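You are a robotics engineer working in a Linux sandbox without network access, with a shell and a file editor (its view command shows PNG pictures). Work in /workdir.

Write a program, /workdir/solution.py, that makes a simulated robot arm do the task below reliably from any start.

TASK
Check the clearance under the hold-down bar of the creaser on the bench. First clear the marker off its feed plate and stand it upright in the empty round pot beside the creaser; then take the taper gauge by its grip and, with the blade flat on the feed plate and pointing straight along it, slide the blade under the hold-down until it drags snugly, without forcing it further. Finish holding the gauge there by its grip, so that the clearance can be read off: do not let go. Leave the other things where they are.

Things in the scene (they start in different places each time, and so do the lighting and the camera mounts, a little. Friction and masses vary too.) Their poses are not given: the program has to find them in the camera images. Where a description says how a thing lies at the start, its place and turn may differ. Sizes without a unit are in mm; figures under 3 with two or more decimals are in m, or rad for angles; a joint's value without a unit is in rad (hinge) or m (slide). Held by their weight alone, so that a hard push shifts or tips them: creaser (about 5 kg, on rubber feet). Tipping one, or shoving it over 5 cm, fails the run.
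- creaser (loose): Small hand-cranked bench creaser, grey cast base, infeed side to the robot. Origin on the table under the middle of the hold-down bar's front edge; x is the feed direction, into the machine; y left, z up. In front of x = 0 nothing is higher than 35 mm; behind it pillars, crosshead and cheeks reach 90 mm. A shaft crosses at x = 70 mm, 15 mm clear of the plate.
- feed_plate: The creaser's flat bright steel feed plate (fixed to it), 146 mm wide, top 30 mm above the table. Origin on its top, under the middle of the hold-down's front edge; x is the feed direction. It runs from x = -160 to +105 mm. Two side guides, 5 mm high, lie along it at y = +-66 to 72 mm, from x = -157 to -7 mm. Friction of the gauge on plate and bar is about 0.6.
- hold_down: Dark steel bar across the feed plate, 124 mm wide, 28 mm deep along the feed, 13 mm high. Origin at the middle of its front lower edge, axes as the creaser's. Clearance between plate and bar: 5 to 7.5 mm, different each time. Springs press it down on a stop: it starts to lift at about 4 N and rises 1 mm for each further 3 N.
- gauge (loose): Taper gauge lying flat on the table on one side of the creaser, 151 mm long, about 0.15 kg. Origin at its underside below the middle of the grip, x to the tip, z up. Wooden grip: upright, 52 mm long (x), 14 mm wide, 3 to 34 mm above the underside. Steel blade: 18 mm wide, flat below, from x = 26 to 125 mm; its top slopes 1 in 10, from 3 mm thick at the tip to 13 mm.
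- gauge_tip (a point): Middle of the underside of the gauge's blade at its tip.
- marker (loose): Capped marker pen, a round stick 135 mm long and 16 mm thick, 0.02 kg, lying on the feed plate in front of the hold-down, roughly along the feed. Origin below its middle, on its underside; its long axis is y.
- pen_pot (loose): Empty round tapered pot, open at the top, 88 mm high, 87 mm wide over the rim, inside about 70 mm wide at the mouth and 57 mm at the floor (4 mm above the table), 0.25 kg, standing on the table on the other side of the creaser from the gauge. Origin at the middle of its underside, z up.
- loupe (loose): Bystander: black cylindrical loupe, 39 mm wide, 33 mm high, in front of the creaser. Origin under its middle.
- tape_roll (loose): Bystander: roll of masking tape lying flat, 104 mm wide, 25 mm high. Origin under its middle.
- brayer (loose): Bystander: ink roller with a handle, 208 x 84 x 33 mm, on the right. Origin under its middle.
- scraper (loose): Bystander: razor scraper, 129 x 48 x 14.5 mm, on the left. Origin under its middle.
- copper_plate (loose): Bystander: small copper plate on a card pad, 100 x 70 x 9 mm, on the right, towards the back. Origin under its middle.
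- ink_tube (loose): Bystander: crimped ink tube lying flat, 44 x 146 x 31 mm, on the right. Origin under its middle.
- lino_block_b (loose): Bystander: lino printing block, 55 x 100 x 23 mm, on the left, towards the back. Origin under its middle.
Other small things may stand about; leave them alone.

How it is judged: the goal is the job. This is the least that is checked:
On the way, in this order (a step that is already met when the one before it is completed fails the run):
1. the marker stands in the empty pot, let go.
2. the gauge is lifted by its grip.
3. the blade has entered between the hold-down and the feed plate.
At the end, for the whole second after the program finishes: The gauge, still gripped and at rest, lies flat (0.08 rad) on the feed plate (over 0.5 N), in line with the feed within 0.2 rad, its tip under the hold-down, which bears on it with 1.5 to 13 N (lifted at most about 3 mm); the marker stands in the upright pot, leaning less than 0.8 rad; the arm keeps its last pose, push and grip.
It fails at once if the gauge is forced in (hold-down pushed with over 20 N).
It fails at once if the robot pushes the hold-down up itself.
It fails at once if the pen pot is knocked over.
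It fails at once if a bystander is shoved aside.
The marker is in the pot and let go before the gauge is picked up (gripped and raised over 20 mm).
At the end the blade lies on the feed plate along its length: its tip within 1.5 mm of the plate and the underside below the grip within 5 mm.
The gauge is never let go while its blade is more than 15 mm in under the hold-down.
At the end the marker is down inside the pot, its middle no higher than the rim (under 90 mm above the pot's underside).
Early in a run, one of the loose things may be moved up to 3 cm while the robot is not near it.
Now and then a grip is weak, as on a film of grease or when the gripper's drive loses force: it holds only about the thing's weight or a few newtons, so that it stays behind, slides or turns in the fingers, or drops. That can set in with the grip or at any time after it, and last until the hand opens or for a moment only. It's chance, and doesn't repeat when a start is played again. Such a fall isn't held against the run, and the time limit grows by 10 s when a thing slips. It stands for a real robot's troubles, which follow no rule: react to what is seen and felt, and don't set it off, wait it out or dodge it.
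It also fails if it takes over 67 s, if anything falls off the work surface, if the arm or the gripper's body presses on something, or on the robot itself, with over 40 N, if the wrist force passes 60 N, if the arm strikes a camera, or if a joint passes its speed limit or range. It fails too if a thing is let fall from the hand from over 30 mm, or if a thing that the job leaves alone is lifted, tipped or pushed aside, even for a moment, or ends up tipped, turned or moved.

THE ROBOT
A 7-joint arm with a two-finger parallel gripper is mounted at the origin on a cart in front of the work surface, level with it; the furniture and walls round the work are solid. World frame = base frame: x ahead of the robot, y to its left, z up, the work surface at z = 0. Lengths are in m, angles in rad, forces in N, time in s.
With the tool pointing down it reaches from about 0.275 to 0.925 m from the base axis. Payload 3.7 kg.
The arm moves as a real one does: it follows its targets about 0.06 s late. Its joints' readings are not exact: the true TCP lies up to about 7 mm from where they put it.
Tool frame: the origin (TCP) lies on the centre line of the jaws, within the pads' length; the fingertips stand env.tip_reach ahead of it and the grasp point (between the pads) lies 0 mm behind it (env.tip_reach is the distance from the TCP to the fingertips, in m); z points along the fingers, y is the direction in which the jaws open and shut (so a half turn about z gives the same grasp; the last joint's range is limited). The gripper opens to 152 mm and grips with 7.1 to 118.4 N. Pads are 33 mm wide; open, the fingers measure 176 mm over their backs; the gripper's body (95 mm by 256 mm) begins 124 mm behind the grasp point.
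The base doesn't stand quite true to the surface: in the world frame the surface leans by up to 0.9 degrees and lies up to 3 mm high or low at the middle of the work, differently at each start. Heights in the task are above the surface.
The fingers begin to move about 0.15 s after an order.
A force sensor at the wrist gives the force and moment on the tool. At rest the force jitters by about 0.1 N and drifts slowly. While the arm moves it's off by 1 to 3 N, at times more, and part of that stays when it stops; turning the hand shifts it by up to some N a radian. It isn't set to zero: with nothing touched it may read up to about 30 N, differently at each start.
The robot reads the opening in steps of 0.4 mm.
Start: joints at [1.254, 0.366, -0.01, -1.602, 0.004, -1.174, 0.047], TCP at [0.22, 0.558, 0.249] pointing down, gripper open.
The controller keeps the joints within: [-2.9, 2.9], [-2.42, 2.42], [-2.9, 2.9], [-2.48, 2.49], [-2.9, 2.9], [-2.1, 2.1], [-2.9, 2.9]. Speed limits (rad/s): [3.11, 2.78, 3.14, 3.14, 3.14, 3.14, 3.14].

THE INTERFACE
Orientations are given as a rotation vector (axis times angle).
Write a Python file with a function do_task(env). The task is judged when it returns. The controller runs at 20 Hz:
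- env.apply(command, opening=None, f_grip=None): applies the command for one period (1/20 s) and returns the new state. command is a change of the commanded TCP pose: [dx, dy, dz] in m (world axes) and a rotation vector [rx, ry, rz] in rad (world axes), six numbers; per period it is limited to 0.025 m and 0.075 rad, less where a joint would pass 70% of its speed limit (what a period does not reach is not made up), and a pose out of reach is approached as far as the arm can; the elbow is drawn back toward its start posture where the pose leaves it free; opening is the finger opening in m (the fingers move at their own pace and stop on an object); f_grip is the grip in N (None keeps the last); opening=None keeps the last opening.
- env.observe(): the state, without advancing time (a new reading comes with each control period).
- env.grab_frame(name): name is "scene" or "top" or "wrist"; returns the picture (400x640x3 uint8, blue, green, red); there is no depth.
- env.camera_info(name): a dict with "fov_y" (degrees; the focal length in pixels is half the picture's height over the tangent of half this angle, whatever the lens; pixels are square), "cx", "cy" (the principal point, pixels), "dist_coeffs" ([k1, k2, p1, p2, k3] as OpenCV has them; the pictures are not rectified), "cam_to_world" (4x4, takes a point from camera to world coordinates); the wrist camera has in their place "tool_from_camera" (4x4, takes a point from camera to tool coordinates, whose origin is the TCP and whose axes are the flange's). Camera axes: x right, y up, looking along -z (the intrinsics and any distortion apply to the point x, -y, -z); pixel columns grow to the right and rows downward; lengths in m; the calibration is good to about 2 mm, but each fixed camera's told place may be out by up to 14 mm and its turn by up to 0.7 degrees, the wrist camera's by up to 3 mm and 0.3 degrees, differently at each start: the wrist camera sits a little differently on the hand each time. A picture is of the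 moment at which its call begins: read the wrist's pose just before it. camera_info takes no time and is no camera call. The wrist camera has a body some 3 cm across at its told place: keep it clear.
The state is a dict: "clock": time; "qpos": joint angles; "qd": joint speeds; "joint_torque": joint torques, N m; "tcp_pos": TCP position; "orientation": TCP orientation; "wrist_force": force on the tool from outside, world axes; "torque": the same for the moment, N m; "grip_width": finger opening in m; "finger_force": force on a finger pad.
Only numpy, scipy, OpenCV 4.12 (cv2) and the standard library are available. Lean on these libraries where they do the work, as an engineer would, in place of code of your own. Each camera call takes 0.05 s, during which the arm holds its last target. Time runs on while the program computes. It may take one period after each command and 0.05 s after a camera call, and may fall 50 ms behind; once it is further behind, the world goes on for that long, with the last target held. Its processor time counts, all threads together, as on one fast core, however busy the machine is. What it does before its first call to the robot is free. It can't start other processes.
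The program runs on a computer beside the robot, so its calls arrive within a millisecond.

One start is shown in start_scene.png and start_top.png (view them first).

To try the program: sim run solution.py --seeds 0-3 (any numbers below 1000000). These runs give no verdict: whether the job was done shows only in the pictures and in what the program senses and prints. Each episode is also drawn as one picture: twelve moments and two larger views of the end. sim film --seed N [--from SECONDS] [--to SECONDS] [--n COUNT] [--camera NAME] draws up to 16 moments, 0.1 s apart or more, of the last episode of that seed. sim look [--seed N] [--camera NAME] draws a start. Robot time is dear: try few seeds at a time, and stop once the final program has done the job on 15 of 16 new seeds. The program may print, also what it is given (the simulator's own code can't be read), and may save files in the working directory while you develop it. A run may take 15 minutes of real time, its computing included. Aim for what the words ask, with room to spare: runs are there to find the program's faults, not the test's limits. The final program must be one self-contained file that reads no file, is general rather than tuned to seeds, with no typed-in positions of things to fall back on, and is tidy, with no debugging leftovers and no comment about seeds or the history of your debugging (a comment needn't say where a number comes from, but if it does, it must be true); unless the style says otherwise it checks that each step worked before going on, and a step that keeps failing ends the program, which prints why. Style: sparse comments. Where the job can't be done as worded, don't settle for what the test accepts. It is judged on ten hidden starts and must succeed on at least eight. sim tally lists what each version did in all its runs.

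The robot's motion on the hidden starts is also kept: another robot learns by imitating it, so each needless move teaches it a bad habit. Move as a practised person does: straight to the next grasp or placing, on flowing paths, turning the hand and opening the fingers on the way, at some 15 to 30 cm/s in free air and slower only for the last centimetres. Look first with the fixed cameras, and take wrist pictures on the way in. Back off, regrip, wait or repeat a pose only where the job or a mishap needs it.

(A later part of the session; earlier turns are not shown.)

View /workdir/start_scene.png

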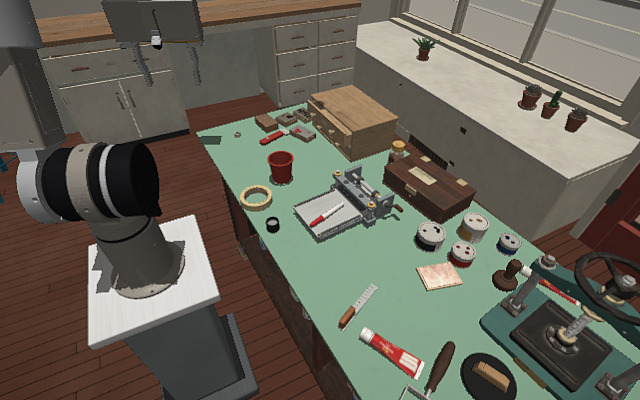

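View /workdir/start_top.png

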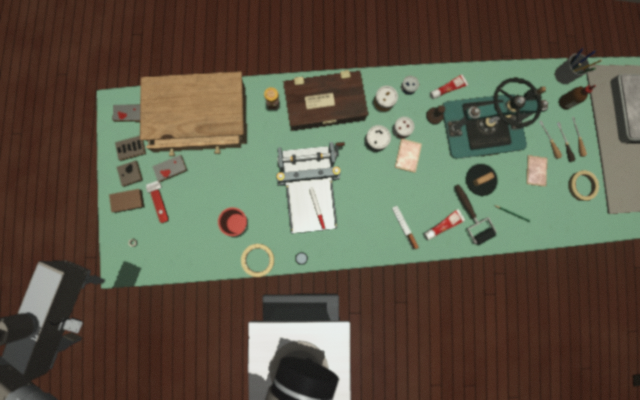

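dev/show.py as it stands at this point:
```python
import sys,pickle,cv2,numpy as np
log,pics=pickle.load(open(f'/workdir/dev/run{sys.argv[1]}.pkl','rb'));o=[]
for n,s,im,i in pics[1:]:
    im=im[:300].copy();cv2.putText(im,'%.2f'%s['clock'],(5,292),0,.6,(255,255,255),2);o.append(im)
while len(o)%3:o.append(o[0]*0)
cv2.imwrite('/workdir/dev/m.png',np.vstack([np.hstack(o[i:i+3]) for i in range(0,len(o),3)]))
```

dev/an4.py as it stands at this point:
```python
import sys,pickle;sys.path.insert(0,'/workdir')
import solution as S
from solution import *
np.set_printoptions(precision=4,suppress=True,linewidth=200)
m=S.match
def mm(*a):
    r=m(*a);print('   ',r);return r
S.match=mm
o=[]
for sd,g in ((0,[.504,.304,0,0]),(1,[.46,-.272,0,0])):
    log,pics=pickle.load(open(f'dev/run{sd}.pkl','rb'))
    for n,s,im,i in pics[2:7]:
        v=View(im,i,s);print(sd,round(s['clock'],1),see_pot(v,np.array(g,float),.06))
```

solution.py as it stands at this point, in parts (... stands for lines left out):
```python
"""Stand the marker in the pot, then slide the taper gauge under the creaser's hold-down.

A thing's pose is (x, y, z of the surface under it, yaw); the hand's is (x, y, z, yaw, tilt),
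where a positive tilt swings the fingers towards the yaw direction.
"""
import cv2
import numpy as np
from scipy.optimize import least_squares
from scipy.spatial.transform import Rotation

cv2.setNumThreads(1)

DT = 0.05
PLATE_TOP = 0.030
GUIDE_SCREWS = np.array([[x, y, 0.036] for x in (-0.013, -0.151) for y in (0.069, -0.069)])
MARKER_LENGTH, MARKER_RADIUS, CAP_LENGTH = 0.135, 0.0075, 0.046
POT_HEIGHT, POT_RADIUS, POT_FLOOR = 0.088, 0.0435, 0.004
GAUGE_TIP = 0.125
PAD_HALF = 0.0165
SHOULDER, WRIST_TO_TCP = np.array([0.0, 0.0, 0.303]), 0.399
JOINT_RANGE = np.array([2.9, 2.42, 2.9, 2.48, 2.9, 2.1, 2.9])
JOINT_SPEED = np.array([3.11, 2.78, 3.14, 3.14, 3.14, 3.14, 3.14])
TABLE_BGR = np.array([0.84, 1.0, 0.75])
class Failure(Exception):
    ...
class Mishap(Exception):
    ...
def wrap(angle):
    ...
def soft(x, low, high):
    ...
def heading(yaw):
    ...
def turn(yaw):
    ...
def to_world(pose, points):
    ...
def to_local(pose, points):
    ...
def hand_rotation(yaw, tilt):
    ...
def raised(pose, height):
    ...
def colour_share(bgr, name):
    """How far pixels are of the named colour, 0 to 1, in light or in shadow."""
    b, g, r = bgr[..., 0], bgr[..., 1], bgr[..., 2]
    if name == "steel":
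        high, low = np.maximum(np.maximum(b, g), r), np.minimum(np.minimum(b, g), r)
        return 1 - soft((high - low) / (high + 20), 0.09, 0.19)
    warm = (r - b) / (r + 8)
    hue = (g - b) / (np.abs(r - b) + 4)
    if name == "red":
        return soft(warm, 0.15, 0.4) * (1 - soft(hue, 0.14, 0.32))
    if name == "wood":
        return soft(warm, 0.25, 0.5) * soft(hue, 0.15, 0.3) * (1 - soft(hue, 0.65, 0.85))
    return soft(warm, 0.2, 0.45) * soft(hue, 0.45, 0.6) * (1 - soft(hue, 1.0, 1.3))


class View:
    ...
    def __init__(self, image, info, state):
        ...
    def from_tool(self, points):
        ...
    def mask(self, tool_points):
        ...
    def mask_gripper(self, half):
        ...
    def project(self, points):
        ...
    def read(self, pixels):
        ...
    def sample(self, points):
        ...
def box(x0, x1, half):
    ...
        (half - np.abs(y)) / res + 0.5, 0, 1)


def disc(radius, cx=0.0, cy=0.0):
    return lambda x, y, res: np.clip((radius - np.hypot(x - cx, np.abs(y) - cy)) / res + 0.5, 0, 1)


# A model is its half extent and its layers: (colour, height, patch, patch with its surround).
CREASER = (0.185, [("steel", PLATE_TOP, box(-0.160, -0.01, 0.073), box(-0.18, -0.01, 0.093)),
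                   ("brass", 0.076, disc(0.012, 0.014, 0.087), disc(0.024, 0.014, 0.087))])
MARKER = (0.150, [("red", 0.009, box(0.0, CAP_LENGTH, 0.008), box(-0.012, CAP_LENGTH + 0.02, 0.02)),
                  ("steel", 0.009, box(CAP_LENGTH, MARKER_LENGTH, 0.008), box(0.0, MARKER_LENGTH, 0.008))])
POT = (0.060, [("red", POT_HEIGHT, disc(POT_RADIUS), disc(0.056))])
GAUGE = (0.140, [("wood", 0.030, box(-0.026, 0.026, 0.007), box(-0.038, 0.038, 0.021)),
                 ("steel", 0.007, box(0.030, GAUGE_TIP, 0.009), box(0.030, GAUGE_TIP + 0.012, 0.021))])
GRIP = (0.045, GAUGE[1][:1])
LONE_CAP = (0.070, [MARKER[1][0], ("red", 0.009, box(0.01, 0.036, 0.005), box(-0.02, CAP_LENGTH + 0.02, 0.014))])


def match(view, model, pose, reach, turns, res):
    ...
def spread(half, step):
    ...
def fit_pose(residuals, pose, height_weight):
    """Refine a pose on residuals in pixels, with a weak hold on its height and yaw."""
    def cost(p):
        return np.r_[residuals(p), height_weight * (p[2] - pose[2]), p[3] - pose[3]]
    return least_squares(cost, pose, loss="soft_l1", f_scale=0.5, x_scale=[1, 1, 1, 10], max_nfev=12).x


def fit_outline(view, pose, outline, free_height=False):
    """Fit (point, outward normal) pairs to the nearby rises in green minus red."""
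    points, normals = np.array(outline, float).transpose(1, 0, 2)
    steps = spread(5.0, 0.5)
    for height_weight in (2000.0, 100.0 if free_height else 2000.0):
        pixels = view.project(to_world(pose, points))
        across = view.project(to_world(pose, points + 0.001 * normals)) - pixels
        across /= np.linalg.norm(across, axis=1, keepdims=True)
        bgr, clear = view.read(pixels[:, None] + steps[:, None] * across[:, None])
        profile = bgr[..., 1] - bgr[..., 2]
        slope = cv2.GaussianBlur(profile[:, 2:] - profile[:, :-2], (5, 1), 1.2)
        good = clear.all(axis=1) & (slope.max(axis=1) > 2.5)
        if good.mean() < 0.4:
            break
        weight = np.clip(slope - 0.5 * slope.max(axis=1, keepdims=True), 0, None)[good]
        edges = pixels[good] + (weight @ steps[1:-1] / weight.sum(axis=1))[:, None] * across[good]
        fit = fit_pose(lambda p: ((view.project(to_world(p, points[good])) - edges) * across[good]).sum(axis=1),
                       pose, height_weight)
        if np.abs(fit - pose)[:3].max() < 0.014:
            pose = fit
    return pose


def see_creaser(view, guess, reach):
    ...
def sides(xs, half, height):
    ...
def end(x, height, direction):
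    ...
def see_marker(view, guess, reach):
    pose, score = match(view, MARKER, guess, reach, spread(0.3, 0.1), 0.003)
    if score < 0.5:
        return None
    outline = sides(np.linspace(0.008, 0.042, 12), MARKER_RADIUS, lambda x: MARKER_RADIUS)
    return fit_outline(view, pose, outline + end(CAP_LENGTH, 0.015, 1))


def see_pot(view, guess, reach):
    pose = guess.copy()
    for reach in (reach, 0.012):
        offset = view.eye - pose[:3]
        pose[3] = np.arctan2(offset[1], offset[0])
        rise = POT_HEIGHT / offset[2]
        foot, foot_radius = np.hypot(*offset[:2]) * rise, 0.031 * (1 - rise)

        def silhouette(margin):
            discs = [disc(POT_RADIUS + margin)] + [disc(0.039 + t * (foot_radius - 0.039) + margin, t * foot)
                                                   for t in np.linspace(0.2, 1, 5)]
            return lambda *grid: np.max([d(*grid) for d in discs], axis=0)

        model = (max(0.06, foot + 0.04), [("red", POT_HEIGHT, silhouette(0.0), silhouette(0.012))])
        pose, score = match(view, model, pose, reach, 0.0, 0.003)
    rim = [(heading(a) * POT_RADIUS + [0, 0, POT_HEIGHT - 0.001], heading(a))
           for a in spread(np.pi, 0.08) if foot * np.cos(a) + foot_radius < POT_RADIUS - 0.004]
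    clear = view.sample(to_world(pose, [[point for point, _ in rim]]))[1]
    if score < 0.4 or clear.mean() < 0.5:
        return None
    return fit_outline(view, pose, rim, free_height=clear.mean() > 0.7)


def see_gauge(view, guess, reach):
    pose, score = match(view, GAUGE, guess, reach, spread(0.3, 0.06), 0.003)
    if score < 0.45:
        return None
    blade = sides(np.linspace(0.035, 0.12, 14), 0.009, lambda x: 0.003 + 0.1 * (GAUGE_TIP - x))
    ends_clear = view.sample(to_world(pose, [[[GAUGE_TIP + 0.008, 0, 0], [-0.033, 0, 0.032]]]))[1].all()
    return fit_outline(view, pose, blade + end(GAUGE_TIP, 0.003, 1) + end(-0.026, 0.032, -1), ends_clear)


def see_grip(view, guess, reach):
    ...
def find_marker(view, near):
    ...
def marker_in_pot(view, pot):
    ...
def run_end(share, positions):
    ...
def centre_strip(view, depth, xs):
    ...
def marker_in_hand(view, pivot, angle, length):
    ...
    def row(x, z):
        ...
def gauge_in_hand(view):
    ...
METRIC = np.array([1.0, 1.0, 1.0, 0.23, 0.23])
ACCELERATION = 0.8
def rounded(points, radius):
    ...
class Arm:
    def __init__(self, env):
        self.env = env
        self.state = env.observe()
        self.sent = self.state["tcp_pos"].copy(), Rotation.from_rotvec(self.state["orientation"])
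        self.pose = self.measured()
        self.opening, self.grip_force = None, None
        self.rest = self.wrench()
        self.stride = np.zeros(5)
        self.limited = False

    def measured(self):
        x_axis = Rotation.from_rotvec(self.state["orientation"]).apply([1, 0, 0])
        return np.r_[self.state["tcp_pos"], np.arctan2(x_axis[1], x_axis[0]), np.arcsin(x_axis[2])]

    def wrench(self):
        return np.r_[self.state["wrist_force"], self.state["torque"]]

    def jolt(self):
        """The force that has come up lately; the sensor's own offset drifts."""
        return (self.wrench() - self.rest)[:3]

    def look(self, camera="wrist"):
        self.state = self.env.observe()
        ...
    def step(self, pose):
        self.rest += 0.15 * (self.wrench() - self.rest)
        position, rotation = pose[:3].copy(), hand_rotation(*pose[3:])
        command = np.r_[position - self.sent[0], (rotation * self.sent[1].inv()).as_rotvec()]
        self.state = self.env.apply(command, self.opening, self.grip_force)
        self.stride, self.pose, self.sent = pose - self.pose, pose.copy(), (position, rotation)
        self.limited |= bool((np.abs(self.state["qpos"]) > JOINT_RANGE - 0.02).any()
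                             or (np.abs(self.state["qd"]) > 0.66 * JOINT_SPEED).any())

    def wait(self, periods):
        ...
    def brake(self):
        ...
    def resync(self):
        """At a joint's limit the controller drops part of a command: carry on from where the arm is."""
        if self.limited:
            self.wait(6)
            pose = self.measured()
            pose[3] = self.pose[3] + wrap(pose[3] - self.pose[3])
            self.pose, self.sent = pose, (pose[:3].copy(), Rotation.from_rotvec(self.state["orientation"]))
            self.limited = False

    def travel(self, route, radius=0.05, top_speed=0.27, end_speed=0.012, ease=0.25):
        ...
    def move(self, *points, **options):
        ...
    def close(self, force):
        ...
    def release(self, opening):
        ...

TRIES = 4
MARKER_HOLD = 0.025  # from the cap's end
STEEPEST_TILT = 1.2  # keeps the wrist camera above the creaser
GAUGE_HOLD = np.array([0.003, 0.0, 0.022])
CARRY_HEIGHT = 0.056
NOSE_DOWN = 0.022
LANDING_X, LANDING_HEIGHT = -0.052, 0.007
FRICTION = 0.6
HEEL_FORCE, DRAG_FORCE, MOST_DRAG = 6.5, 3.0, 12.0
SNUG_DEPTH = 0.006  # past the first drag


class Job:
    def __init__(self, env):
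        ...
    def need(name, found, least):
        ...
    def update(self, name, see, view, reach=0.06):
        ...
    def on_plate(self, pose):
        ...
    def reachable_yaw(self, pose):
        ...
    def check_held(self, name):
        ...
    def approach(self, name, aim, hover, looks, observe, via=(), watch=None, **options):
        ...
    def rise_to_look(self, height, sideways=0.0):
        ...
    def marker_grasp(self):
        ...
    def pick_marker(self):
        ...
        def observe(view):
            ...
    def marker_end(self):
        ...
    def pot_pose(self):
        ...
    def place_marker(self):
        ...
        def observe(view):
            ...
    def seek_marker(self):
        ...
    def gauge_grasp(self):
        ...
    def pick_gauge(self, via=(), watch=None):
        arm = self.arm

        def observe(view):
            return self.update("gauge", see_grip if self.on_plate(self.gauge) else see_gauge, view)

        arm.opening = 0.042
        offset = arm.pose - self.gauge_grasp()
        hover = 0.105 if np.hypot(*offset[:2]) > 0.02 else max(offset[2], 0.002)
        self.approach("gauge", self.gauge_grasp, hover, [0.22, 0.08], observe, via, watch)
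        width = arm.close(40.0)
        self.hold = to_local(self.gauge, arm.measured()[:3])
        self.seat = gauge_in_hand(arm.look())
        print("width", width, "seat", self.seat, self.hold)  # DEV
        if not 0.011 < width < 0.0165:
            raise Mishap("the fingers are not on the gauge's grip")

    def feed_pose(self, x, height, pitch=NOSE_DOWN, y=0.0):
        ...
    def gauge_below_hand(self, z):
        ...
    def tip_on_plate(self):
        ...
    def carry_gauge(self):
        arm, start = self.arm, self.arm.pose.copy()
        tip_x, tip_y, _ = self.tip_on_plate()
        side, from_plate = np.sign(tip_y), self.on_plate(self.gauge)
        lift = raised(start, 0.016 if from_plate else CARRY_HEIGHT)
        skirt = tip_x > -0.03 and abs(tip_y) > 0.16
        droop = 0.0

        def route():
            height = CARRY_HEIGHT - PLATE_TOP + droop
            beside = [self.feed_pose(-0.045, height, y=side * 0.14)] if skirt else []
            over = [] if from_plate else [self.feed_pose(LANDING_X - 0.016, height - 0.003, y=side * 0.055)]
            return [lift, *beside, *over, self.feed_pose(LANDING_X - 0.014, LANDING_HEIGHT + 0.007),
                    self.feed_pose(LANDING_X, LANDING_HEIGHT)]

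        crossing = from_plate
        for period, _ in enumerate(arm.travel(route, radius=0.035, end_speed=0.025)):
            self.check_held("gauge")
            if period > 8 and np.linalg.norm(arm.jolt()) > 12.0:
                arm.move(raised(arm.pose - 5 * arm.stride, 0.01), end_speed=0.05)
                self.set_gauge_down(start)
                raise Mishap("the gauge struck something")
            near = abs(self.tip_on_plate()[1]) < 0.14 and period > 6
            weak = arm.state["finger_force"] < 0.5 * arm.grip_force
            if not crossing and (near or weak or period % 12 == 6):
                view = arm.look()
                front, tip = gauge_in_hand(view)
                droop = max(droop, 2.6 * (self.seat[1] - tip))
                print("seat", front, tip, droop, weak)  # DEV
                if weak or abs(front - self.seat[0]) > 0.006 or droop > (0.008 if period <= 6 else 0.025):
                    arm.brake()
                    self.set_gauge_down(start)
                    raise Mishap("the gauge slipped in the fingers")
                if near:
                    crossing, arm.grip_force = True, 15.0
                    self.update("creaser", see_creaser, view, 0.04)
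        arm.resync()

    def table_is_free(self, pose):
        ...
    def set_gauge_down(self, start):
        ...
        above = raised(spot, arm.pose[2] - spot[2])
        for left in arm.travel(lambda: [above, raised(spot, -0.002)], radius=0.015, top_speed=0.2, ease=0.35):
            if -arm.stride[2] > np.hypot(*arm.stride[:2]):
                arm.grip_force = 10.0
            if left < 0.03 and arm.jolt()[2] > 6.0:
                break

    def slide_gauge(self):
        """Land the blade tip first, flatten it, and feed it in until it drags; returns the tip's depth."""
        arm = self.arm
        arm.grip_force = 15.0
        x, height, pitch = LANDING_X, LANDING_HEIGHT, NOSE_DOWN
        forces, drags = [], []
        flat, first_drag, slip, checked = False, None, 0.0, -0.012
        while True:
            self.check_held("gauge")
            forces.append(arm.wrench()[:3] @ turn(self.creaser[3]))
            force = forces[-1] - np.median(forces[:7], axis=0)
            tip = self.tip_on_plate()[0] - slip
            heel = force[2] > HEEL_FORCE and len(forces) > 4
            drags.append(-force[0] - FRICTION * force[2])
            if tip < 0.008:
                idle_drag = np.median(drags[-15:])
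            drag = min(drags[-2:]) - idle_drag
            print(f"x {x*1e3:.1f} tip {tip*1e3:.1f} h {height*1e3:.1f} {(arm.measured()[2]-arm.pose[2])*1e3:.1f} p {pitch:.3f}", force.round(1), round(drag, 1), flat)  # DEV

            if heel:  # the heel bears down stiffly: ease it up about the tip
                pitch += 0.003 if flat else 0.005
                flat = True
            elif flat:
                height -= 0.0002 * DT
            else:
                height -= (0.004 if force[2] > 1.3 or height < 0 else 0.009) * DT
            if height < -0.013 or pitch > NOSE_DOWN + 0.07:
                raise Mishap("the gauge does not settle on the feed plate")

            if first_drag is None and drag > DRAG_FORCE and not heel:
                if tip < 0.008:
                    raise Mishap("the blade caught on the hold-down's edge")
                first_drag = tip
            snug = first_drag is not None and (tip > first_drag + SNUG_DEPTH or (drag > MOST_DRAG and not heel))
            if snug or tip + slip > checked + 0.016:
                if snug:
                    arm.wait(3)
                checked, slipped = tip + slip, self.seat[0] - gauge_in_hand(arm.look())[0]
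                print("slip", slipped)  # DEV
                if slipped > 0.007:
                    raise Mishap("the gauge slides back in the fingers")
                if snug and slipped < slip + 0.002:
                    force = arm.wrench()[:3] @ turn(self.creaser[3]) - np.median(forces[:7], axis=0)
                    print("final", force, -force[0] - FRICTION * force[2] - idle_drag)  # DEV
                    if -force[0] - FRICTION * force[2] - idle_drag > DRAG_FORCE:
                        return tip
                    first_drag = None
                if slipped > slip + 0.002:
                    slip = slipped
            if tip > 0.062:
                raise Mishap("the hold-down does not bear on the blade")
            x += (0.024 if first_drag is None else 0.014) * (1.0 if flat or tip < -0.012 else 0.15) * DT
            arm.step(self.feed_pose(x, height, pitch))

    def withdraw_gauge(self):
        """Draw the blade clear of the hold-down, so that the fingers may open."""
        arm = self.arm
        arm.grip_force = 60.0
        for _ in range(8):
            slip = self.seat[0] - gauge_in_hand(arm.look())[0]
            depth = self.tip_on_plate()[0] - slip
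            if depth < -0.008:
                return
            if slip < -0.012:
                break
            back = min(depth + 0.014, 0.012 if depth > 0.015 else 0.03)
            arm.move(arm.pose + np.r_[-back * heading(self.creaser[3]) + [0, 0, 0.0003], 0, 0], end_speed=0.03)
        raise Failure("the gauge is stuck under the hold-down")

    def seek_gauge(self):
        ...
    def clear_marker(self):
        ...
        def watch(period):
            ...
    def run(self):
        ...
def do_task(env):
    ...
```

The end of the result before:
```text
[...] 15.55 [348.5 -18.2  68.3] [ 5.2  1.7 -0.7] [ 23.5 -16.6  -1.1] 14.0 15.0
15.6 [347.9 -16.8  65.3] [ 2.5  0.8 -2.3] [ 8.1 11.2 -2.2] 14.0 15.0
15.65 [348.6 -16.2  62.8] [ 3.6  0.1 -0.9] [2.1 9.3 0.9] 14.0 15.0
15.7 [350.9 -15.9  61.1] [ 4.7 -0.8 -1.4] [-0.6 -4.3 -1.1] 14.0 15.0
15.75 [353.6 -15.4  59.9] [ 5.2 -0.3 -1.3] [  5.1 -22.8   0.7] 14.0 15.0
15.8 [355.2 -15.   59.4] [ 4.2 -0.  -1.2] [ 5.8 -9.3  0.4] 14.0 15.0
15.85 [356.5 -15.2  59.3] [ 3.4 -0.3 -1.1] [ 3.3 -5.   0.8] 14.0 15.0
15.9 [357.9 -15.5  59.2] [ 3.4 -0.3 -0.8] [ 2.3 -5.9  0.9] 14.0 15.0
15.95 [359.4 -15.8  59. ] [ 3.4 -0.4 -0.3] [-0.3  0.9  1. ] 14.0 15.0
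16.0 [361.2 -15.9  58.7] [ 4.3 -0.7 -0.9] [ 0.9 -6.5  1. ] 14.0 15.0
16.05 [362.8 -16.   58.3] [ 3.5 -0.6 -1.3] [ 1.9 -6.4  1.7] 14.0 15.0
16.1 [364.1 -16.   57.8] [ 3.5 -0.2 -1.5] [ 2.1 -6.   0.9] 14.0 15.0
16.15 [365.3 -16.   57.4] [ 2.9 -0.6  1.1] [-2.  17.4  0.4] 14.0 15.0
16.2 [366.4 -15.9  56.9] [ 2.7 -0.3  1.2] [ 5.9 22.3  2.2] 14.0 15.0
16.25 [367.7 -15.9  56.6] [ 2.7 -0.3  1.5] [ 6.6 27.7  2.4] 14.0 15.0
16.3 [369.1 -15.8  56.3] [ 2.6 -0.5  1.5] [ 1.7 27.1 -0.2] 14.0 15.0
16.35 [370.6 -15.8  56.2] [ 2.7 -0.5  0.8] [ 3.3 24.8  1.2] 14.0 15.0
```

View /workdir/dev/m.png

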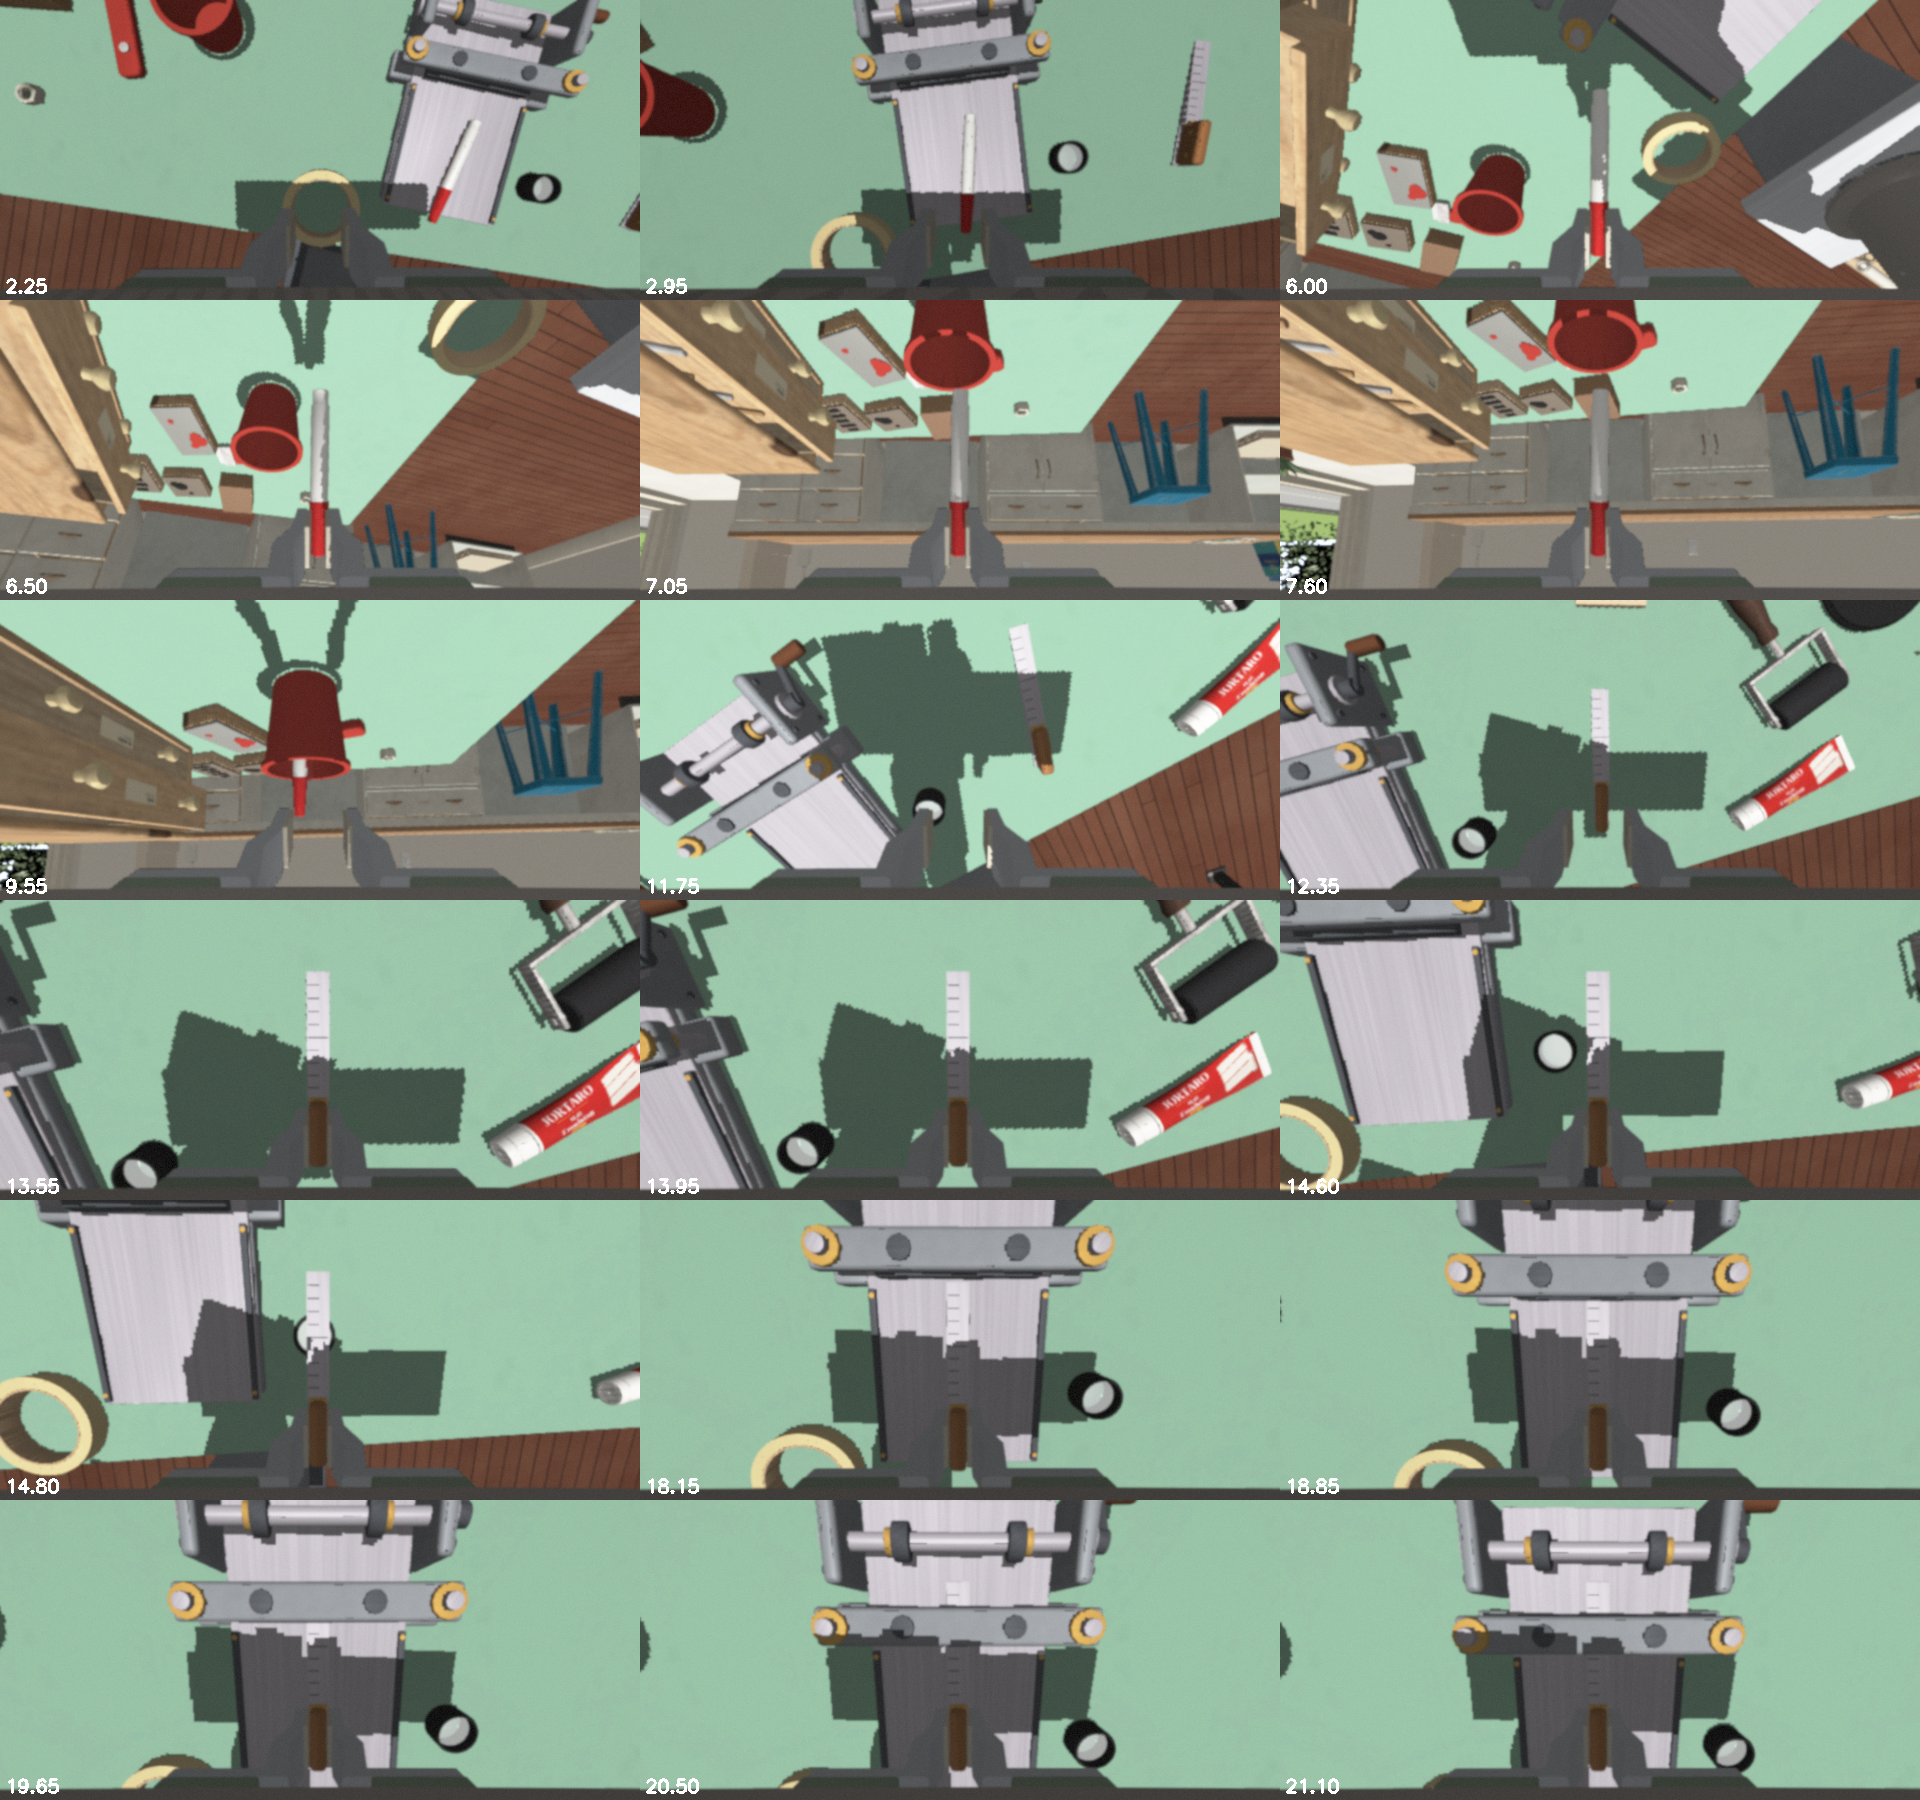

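```bash
cd /workdir; cat > dev/an4.py <<'E'
import sys,pickle;sys.path.insert(0,'/workdir');sys.path.insert(0,'/workdir/dev')
from solution import *
np.set_printoptions(precision=1,suppress=True,linewidth=200)
o=[]
for sd in sys.argv[1:]:
    log,pics=pickle.load(open(f'dev/run{sd}.pkl','rb'))
    g=match(View(pics[0][2],pics[0][3],pics[0][1]),POT,np.r_[.5,0,0,0],.55,0,.004)[0];r=[]
    for n,s,im,i in pics[2:]:
        if not 5<s['clock']<8 or s['grip_width']>.02: continue
        v=View(im,i,s);v.mask([[x,y,z] for x,z in((0,.008),(.11,.028)) for y in (-.011,.011)]);p=see_pot(v,g,.06)
        if p is None: r.append(None);continue
        g=p;r.append(p[:3]*1e3)
        c=v.project(p[:3]+[0,0,.088]);M=np.array([[3,0,160-3*c[0]],[0,3,120-3*c[1]]]);z=cv2.warpAffine(im,M,(320,240),flags=cv2.INTER_CUBIC)
        for q in v.project(to_world(p,[heading(a)*.0435+[0,0,.087] for a in np.arange(0,6.3,.2)])): cv2.circle(z,tuple(np.round(M@np.r_[q,1]).astype(int)),1,(255,255,0),-1)
        o.append(z)
    print(sd,*r)
while len(o)%6:o.append(o[0]*0)
cv2.imwrite('dev/m.png',np.vstack([np.hstack(o[i:i+6]) for i in range(0,len(o),6)]))
E
python3 dev/an4.py 0 1 2 3 4 5
python3 - <<'E'
exec(open('dev/ed.py').read())
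rep('''    rim = [(heading(a) * POT_RADIUS + [0, 0, POT_HEIGHT - 0.001], heading(a))
           for a in spread(np.pi, 0.08) if foot * np.cos(a) + foot_radius < POT_RADIUS - 0.004]
''','''    rim = [(heading(a) * (POT_RADIUS - 0.0005) + [0, 0, POT_HEIGHT - 0.001], heading(a)) for a in spread(np.pi, 0.08)]
''')
rep('for height_weight in (2000.0, 100.0 if free_height else 2000.0):','for height_weight in (2000.0, *[150.0 if free_height else 2000.0] * 2):')
rep('loss="soft_l1", f_scale=0.5','loss="cauchy", f_scale=0.7')
save()
E
python3 dev/an4.py 0 1 2 3 4 5
```

View /workdir/dev/m.png

```text
0 None [494.8 329.6  -0. ] [498.3 322.5   6.8] [499.3 323.6   7.1]
1 [ 455.4 -310.1   -3.1] [ 455.  -311.7   -1.6] [ 454.2 -320.2   -5. ] [ 457.2 -311.3    1. ]
2 [565.1 436.1   1.8] [565.9 441.2   0.5] [567.1 434.7   5.2]
3 [515.6 317.1   0.8] [515.3 318.9  -0.3] [512.5 302.2   8.8] [514.4 310.9   5. ]
4 [485.5 384.2  -1.8] [485.8 388.6  -3.2] [487.6 385.6   0.6]
5 [537.5 312.5  -5.2] [532.8 337.4 -10.6] [538.8 328.4 -10.6]
0 [497.3 321.8   0.4] [497.8 324.7   0.6] [499.4 326.7   1.2] [499.4 332.7   1.2]
1 [ 457.1 -302.8    4. ] [ 458.  -302.4    6. ] [ 458.3 -301.3    7.3] [ 458.4 -304.3    5.3]
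2 [564. 438.   0.] [567. 441.   0.] [566.4 426.   10.3]
3 [516.8 310.3   5.7] [516.4 310.3   5.6] [515.4 311.6   4.3] [515.5 312.5   4.1]
4 [487.1 375.9   4.1] [487.4 376.1   5.3] [487.9 380.5   3.4]
5 [539.4 298.7   4.1] [539.4 306.5   4.3] [538.  301.7   5.2]
```

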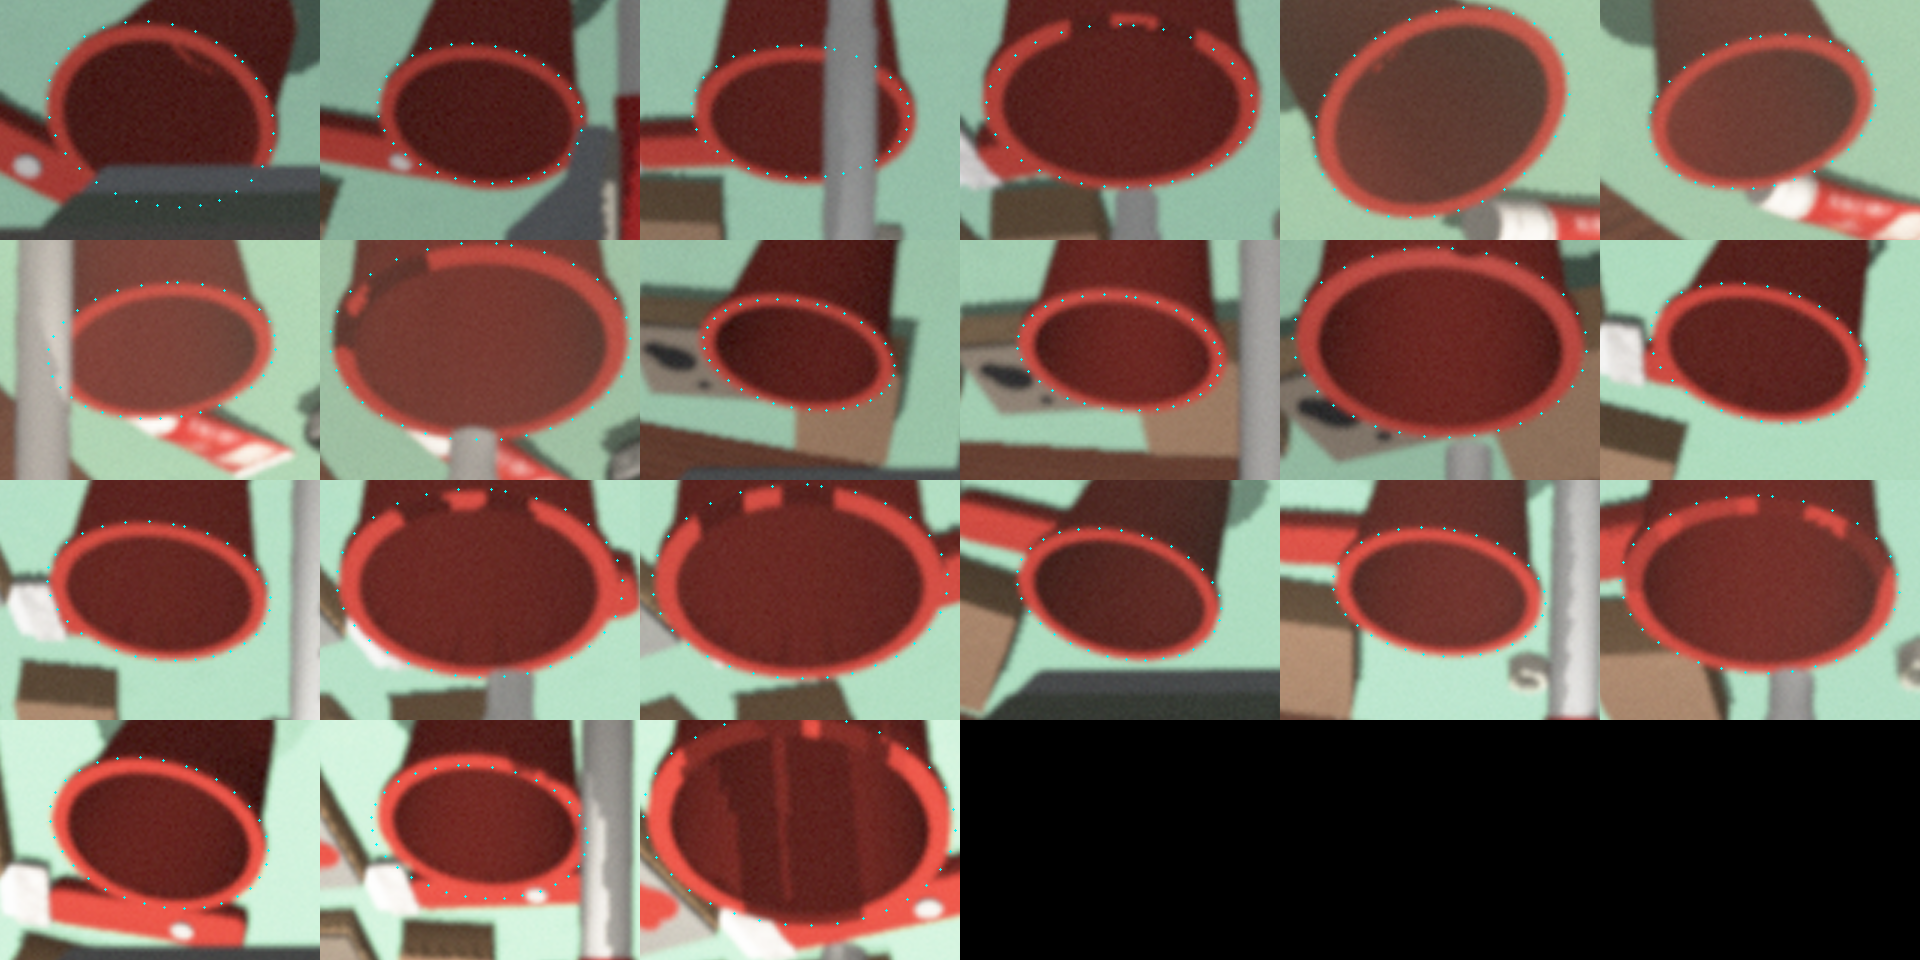

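```bash
cd /workdir; cat > dev/an6.py <<'E'
import sys,pickle;sys.path.insert(0,'/workdir');sys.path.insert(0,'/workdir/dev')
from solution import *
np.set_printoptions(precision=1,suppress=True,linewidth=200)
def ring(r,sg,z): return [(heading(a)*r+[0,0,z],sg*heading(a)) for a in spread(np.pi,.1)]
o=[]
for sd in sys.argv[1:]:
    log,pics=pickle.load(open(f'dev/run{sd}.pkl','rb'))
    g=match(View(pics[0][2],pics[0][3],pics[0][1]),POT,np.r_[.5,0,0,0],.55,0,.004)[0];V=[]
    for n,s,im,i in pics[2:]:
        if 5<s['clock']<8 and s['grip_width']<.02:
            v=View(im,i,s);v.mask([[x,y,z] for x,z in((0,.008),(.11,.028)) for y in (-.011,.011)]);g=see_pot(v,g,.06);V.append((v,g))
        elif 8<s['clock']<10: R=View(im,i,s)
    # rim centre in the side view
    v,p=V[-1];d=p[:3]+[0,0,.087]-v.eye;d/=np.linalg.norm(d);best=[]
    for t in np.arange(-.03,.03,.001):
        q=p.copy();q[:3]+=d*t;pts=to_world(q,[[heading(a)*.0405+[0,0,.087] for a in spread(np.pi,.05)]]);b,c=R.sample(pts);best.append(((b[...,2]-b[...,1]).mean(),t,q))
    _,t,q=max(best,key=lambda x:x[0]);print(sd,'truth',q[:3]*1e3)
    for name,ol in dict(outer=ring(.043,1,.087),o425=ring(.0425,1,.087),both=ring(.043,1,.087)+ring(.036,-1,.087),b37=ring(.043,1,.087)+ring(.037,-1,.087),o44=ring(.044,1,.087)).items():
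        print('   ',name,*[(fit_outline(v,fit_outline(v,p,ol,True),ol,True)-q)[:3]*1e3 for v,p in V])
    c=R.project(q[:3]+[0,0,.088]);M=np.array([[4,0,240-4*c[0]],[0,4,160-4*c[1]]]);z=cv2.warpAffine(R.image,M,(480,320),flags=cv2.INTER_CUBIC)
    for u in R.project(to_world(q,[heading(a)*.0435+[0,0,.087] for a in np.arange(0,6.3,.2)])): cv2.circle(z,tuple(np.round(M@np.r_[u,1]).astype(int)),1,(255,255,0),-1)
    o.append(z)
cv2.imwrite('dev/m.png',np.vstack([np.hstack(o[i:i+3]) for i in range(0,6,3)]))
E
python3 dev/an6.py 0 1 2 3 4 5
```

View /workdir/dev/m.png

```text
0 truth [499.7 321.9   8.4]
    outer [-1.3 -6.   0.6] [  1.5 -12.3   8.8] [ 0.8 -7.7  4. ] [-0.3 10.8 -7.2]
    o425 [-0.1 -8.9  4.3] [-1.1  2.5 -7.6] [ 0.3 10.3 -7. ] [-0.3 10.8 -7.2]
    both [-0.5 -8.   3.5] [  1.4 -10.7   7.1] [-0.1  5.9 -6.8] [-0.  -9.6  5.4]
    b37 [-1.7 -5.2 -0.1] [ 0.  -8.   4.5] [-0.2 -5.1  1.8] [-0.3 10.8 -7.2]
    o44 [-3.5 -1.1 -5.7] [-1.  -7.3  3.8] [-0.7 -1.3 -0.9] [ 0.  -2.   0.2]
1 truth [ 457.8 -308.3    2.3]
    outer [-0.7  5.5  1.6] [0.3 5.9 3.7] [0.6 7.  4.9] [0.6 4.  2.9]
    o425 [-0.1  8.2  4.9] [1.3 9.  6.6] [ 1.4 10.2  7.3] [1.1 6.7 4.9]
    both [-0.1  7.7  4.6] [0.9 7.6 5.4] [1.1 7.6 5.4] [1.1 7.  5.3]
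    b37 [-1.   4.1  0.3] [-0.5  3.7  1.6] [-0.1  3.9  2.6] [0.4 3.6 2.7]
    o44 [-2.  -0.1 -4.9] [-1.8 -0.1 -2.1] [-1.2  0.5  0. ] [-0.3 -1.5 -1.1]
2 truth [566.9 430.9   6.8]
    outer [-2.9  7.1 -6.8] [ 1.7 11.1 -6.6] [-0.5 -4.8  3.4]
    o425 [-2.9  7.1 -6.8] [ 2.5 12.  -6.7] [-0.7 -7.6  5.4]
    both [-2.9  7.1 -6.8] [ 0.1 10.1 -6.8] [-0.7 -6.8  4.8]
    b37 [-1.3 -5.4  0.9] [-1.3 -4.7  2.2] [-0.4 -3.2  2.2]
    o44 [-1.4 -4.3  0.3] [-1.6 -4.2  2. ] [ 0.1  0.8 -0.6]
3 truth [515.7 315.8   1.8]
    outer [ 1.1 -5.6  4. ] [ 0.7 -5.4  3.7] [-0.3 -3.5  2. ] [-0.3 -3.2  2.3]
    o425 [ 1.8 -9.1  6.9] [ 1.2 -8.8  6.3] [-0.3 -6.4  4.1] [-0.5 -6.   4.2]
    both [ 1.2 -6.   4.4] [ 0.9 -6.   4.1] [-0.1 -5.8  3.8] [-0.4 -5.7  4. ]
    b37 [ 0.2 -1.2  0.5] [ 0.2 -1.2  0.4] [-0.  -1.5  0.7] [-0.  -1.5  1.1]
    o44 [-0.2  1.7 -1.9] [-0.3  1.3 -1.6] [-0.3  1.9 -2. ] [ 0.2  2.5 -1.8]
4 truth [487.9 381.3   2.8]
    outer [-0.8 -5.3  1.2] [-0.4 -4.9  2.3] [ 0.1 -1.   0.8]
    o425 [ 0.1 -9.1  4.3] [ 0.3 -8.4  5. ] [ 0.3 -3.9  2.8]
    both [-0.5 -6.1  2. ] [-0.2 -4.8  2.1] [ 0.2 -3.7  2.6]
    b37 [-1.8 -1.1 -2.1] [-1.1 -0.8 -0.9] [-0.  -0.4  0.3]
    o44 [-2.6  2.4 -5. ] [-2.   2.1 -3.1] [-0.3  4.9 -3.4]
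5 truth [538.3 304.9   2.8]
    outer [ 1.1 -6.3  1.6] [  0.1 -10.3   6.7] [-0.1 -2.6  1.8]
    o425 [ 1.6 -9.7  4.7] [ 0.6 -5.   1.8] [-0.4 -5.2  3.8]
    both [ 1.4 -8.2  4.1] [ 0.5 -7.8  4.7] [-0.4 -5.   3.9]
    b37 [ 0.7 -2.5 -1. ] [-0.1 -2.2  0.4] [-0.1 -1.7  1.2]
    o44 [ 0.3  0.6 -4.6] [-0.5  0.5 -2.1] [ 0.3  2.7 -2.2]
```

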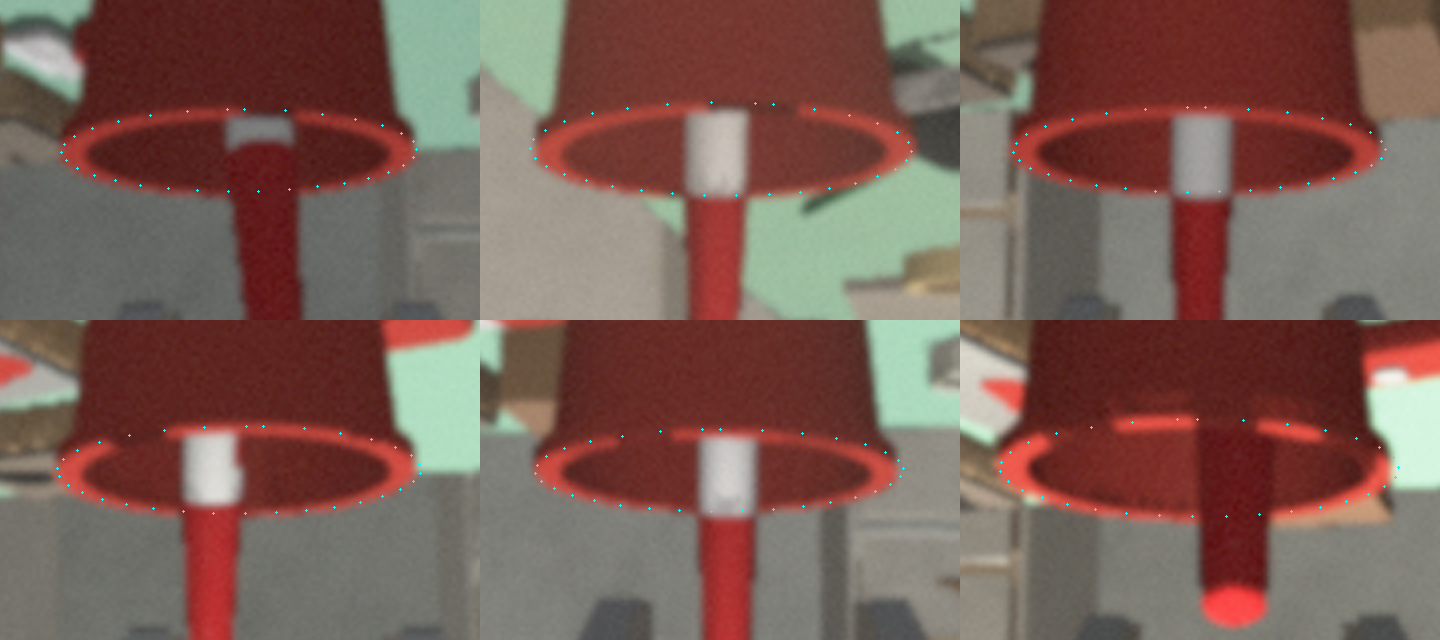

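```bash
cd /workdir; python3 - <<'E'
exec(open('dev/ed.py').read())
a=s.index('def see_pot(');b=s.index('def see_gauge(')
s=s[:a]+'''def see_pot(view, guess, reach):
    offset = view.eye - guess[:3]
    rise = POT_HEIGHT / offset[2]
    foot, foot_radius = np.hypot(*offset[:2]) * rise, 0.031 * (1 - rise)

    def silhouette(margin):
        discs = [disc(POT_RADIUS + margin)] + [disc(0.039 + t * (foot_radius - 0.039) + margin, t * foot)
                                               for t in np.linspace(0.2, 1, 5)]
        return lambda *grid: np.max([d(*grid) for d in discs], axis=0)

    model = (max(0.06, foot + 0.04), [("red", POT_HEIGHT, silhouette(0.0), silhouette(0.012))])
    pose, score = match(view, model, np.r_[guess[:3], np.arctan2(offset[1], offset[0])], reach, 0.0, 0.003)
    pose, _ = match(view, RIM, pose, 0.018, 0.0, 0.0015)
    rim = [(heading(a) * radius + [0, 0, POT_HEIGHT - 0.001], sense * heading(a))
           for a in spread(np.pi, 0.12) for radius, sense in ((POT_RADIUS, 1), (RIM_INSIDE, -1))]
    clear = view.sample(to_world(pose, [[point for point, _ in rim]]))[1]
    if score < 0.4 or clear.mean() < 0.55:
        return None
    return fit_outline(view, pose, rim, free_height=True)


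'''+s[b:]
rep("POT_HEIGHT, POT_RADIUS, POT_FLOOR = 0.088, 0.0435, 0.004","POT_HEIGHT, POT_RADIUS, RIM_INSIDE, POT_FLOOR = 0.088, 0.0435, 0.037, 0.004")
rep('''# A model is its half''','''def ring(inner, outer):
    return lambda *grid: disc(outer)(*grid) - disc(inner)(*grid)


# A model is its half''')
rep('''GAUGE = (0.140,''','''RIM = (0.054, [("lit red", POT_HEIGHT - 0.001, ring(RIM_INSIDE, POT_RADIUS), ring(0.029, 0.05))])
GAUGE = (0.140,''')
rep('''    warm = (r - b)''','''    if name == "lit red":
        return soft(r - g, 40.0, 160.0)
    warm = (r - b)''')
rep('"""How far pixels are of the named colour, 0 to 1, in light or in shadow."""','"""How far pixels are of the named colour, 0 to 1."""')
rep("np.abs(fit - pose)[:3].max() < 0.014","np.abs(fit - pose)[:3].max() < 0.022")
rep('''        self.limited = False

    def measured''','''        self.limited = False
        self.forces = deque(maxlen=24)

    def measured''')
rep("import cv2\n","from collections import deque\n\nimport cv2\n")
rep('''        self.stride, self.pose, self.sent = pose - self.pose''','''        self.forces.append(self.state["wrist_force"])
        self.stride, self.pose, self.sent = pose - self.pose''')
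rep('''        self.rest = self.wrench()
''','''        self.rest = np.array(self.state["wrist_force"])
''')
rep('''    def wrench(self):
        return np.r_[self.state["wrist_force"], self.state["torque"]]

''','')
rep('return (self.wrench() - self.rest)[:3]','return self.state["wrist_force"] - self.rest')
rep('self.rest += 0.15 * (self.wrench() - self.rest)','self.rest += 0.15 * self.jolt()')
a=s.index('    def slide_gauge(');b=s.index('    def withdraw_gauge(')
s=s[:a]+'''    def slide_gauge(self):
        """Land the blade tip first, flatten it, and feed it in until it drags; returns the tip's depth."""
        arm = self.arm
        arm.grip_force = SLIDING_GRIP
        in_air = np.median(arm.forces, axis=0)

        def push_and_lift():
            along, _, up = (arm.state["wrist_force"] - in_air) @ turn(self.creaser[3])
            return -along - FRICTION * up, up

        x, height, pitch = LANDING_X, LANDING_HEIGHT, NOSE_DOWN
        pushes, idle_push = [], 0.0
        flat, first_drag, slip, next_look = False, None, 0.0, 0.004
        while True:
            self.check_held("gauge")
            reached = self.tip_on_plate()[0]
            tip = reached - slip
            push, up = push_and_lift()
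            pushes.append(push)
            if tip < 0.008:
                idle_push = np.median(pushes[-25:])
            drag = min(pushes[-2:]) - idle_push
            print(f"x {x*1e3:.1f} tip {tip*1e3:.1f} h {height*1e3:.1f} {(arm.measured()[2]-arm.pose[2])*1e3:.1f} p {pitch:.3f}", round(up, 1), round(drag, 1), flat)  # DEV

            pressed = up > HEEL_FORCE
            if pressed:  # the flat underside bears down stiffly: ease it up about the tip
                pitch += 0.003 if flat else 0.004
                flat = True
            elif flat:
                height -= 0.0002 * DT
            else:
                height -= (0.004 if up > 1.5 or height < -0.001 else 0.009) * DT
            if height < -0.014 or pitch > NOSE_DOWN + 0.08:
                raise Mishap("the gauge does not settle on the feed plate")

            if first_drag is None and drag > DRAG_FORCE and not pressed:
                if tip < 0.008:
                    raise Mishap("the blade caught on the hold-down's edge")
                first_drag = tip
            snug = first_drag is not None and (tip > first_drag + SNUG_DEPTH or (drag > MOST_DRAG and not pressed))
            if snug or reached > next_look:
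                arm.wait(3 if snug else 0)
                next_look, slipped = reached + 0.018, self.seat[0] - gauge_in_hand(arm.look())[0]
                print("slip", slipped, push_and_lift(), idle_push)  # DEV
                if slipped > slip + 0.007 or slipped > 0.012:
                    raise Mishap("the gauge slides back in the fingers")
                if slipped > slip + 0.002:
                    slip = slipped
                elif snug and push_and_lift()[0] - idle_push > DRAG_FORCE:
                    return tip
                elif snug:
                    first_drag = None
            if tip > 0.062:
                raise Mishap("the hold-down does not bear on the blade")
            x += (0.024 if first_drag is None else 0.014) * (1.0 if flat or tip < -0.008 else 0.15) * DT
            arm.step(self.feed_pose(x, height, pitch))

'''+s[b:]
rep("crossing, arm.grip_force = True, 15.0","crossing = True")
rep("arm.close(40.0)","arm.close(CARRYING_GRIP)")
rep("LANDING_X, LANDING_HEIGHT = -0.052, 0.007","LANDING_X, LANDING_HEIGHT = -0.054, 0.006\nCARRYING_GRIP, SLIDING_GRIP = 40.0, 15.0  # the light grip lets the blade pivot flat")
rep('''        crossing = from_plate
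        for period, _ in enumerate(arm.travel(route, radius=0.035, end_speed=0.025)):
            self.check_held("gauge")
''','''        crossing, looked = from_plate, -20
        for period, left in enumerate(arm.travel(route, radius=0.035, end_speed=0.025)):
            self.check_held("gauge")
            if crossing and left < 0.04:
                arm.grip_force = SLIDING_GRIP
''')
rep('''            if not crossing and (near or weak or period % 12 == 6):
                view = arm.look()
''','''            if not crossing and (near or weak or period == 6 or (period == looked + 12 and abs(self.tip_on_plate()[1]) > 0.2)):
                view, looked = arm.look(), period
''')
save()
E
cat >> dev/an4.py <<'E'
import time;t=time.time();see_pot(v,g,.06);print(time.time()-t)
E
OMP_NUM_THREADS=1 python3 dev/an4.py 0 1 2 3 4 5
```

```text
0 [497.3 318.3   6.1] [499.  315.9  10.9] [499.3 318.3   8.9] [499.5 317.6  10.3]
1 [ 456.5 -305.5    1.1] [ 456.8 -306.     2.6] [ 457.3 -306.1    3.7] [ 458.  -305.9    4.1]
2 [565.5 427.9   6.1] [565.6 428.    7.8] [566.6 429.3   7.9]
3 [515.7 316.1   1. ] [515.7 316.    1.1] [515.7 315.4   1.7] [515.7 315.5   2.1]
4 [485.8 381.8  -0.6] [486.4 382.2   0.6] [487.8 382.4   2.1]
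5 [538.8 303.6   0.6] [538.1 304.1   2.1] [538.3 304.8   2.9]
0.04233527183532715
```

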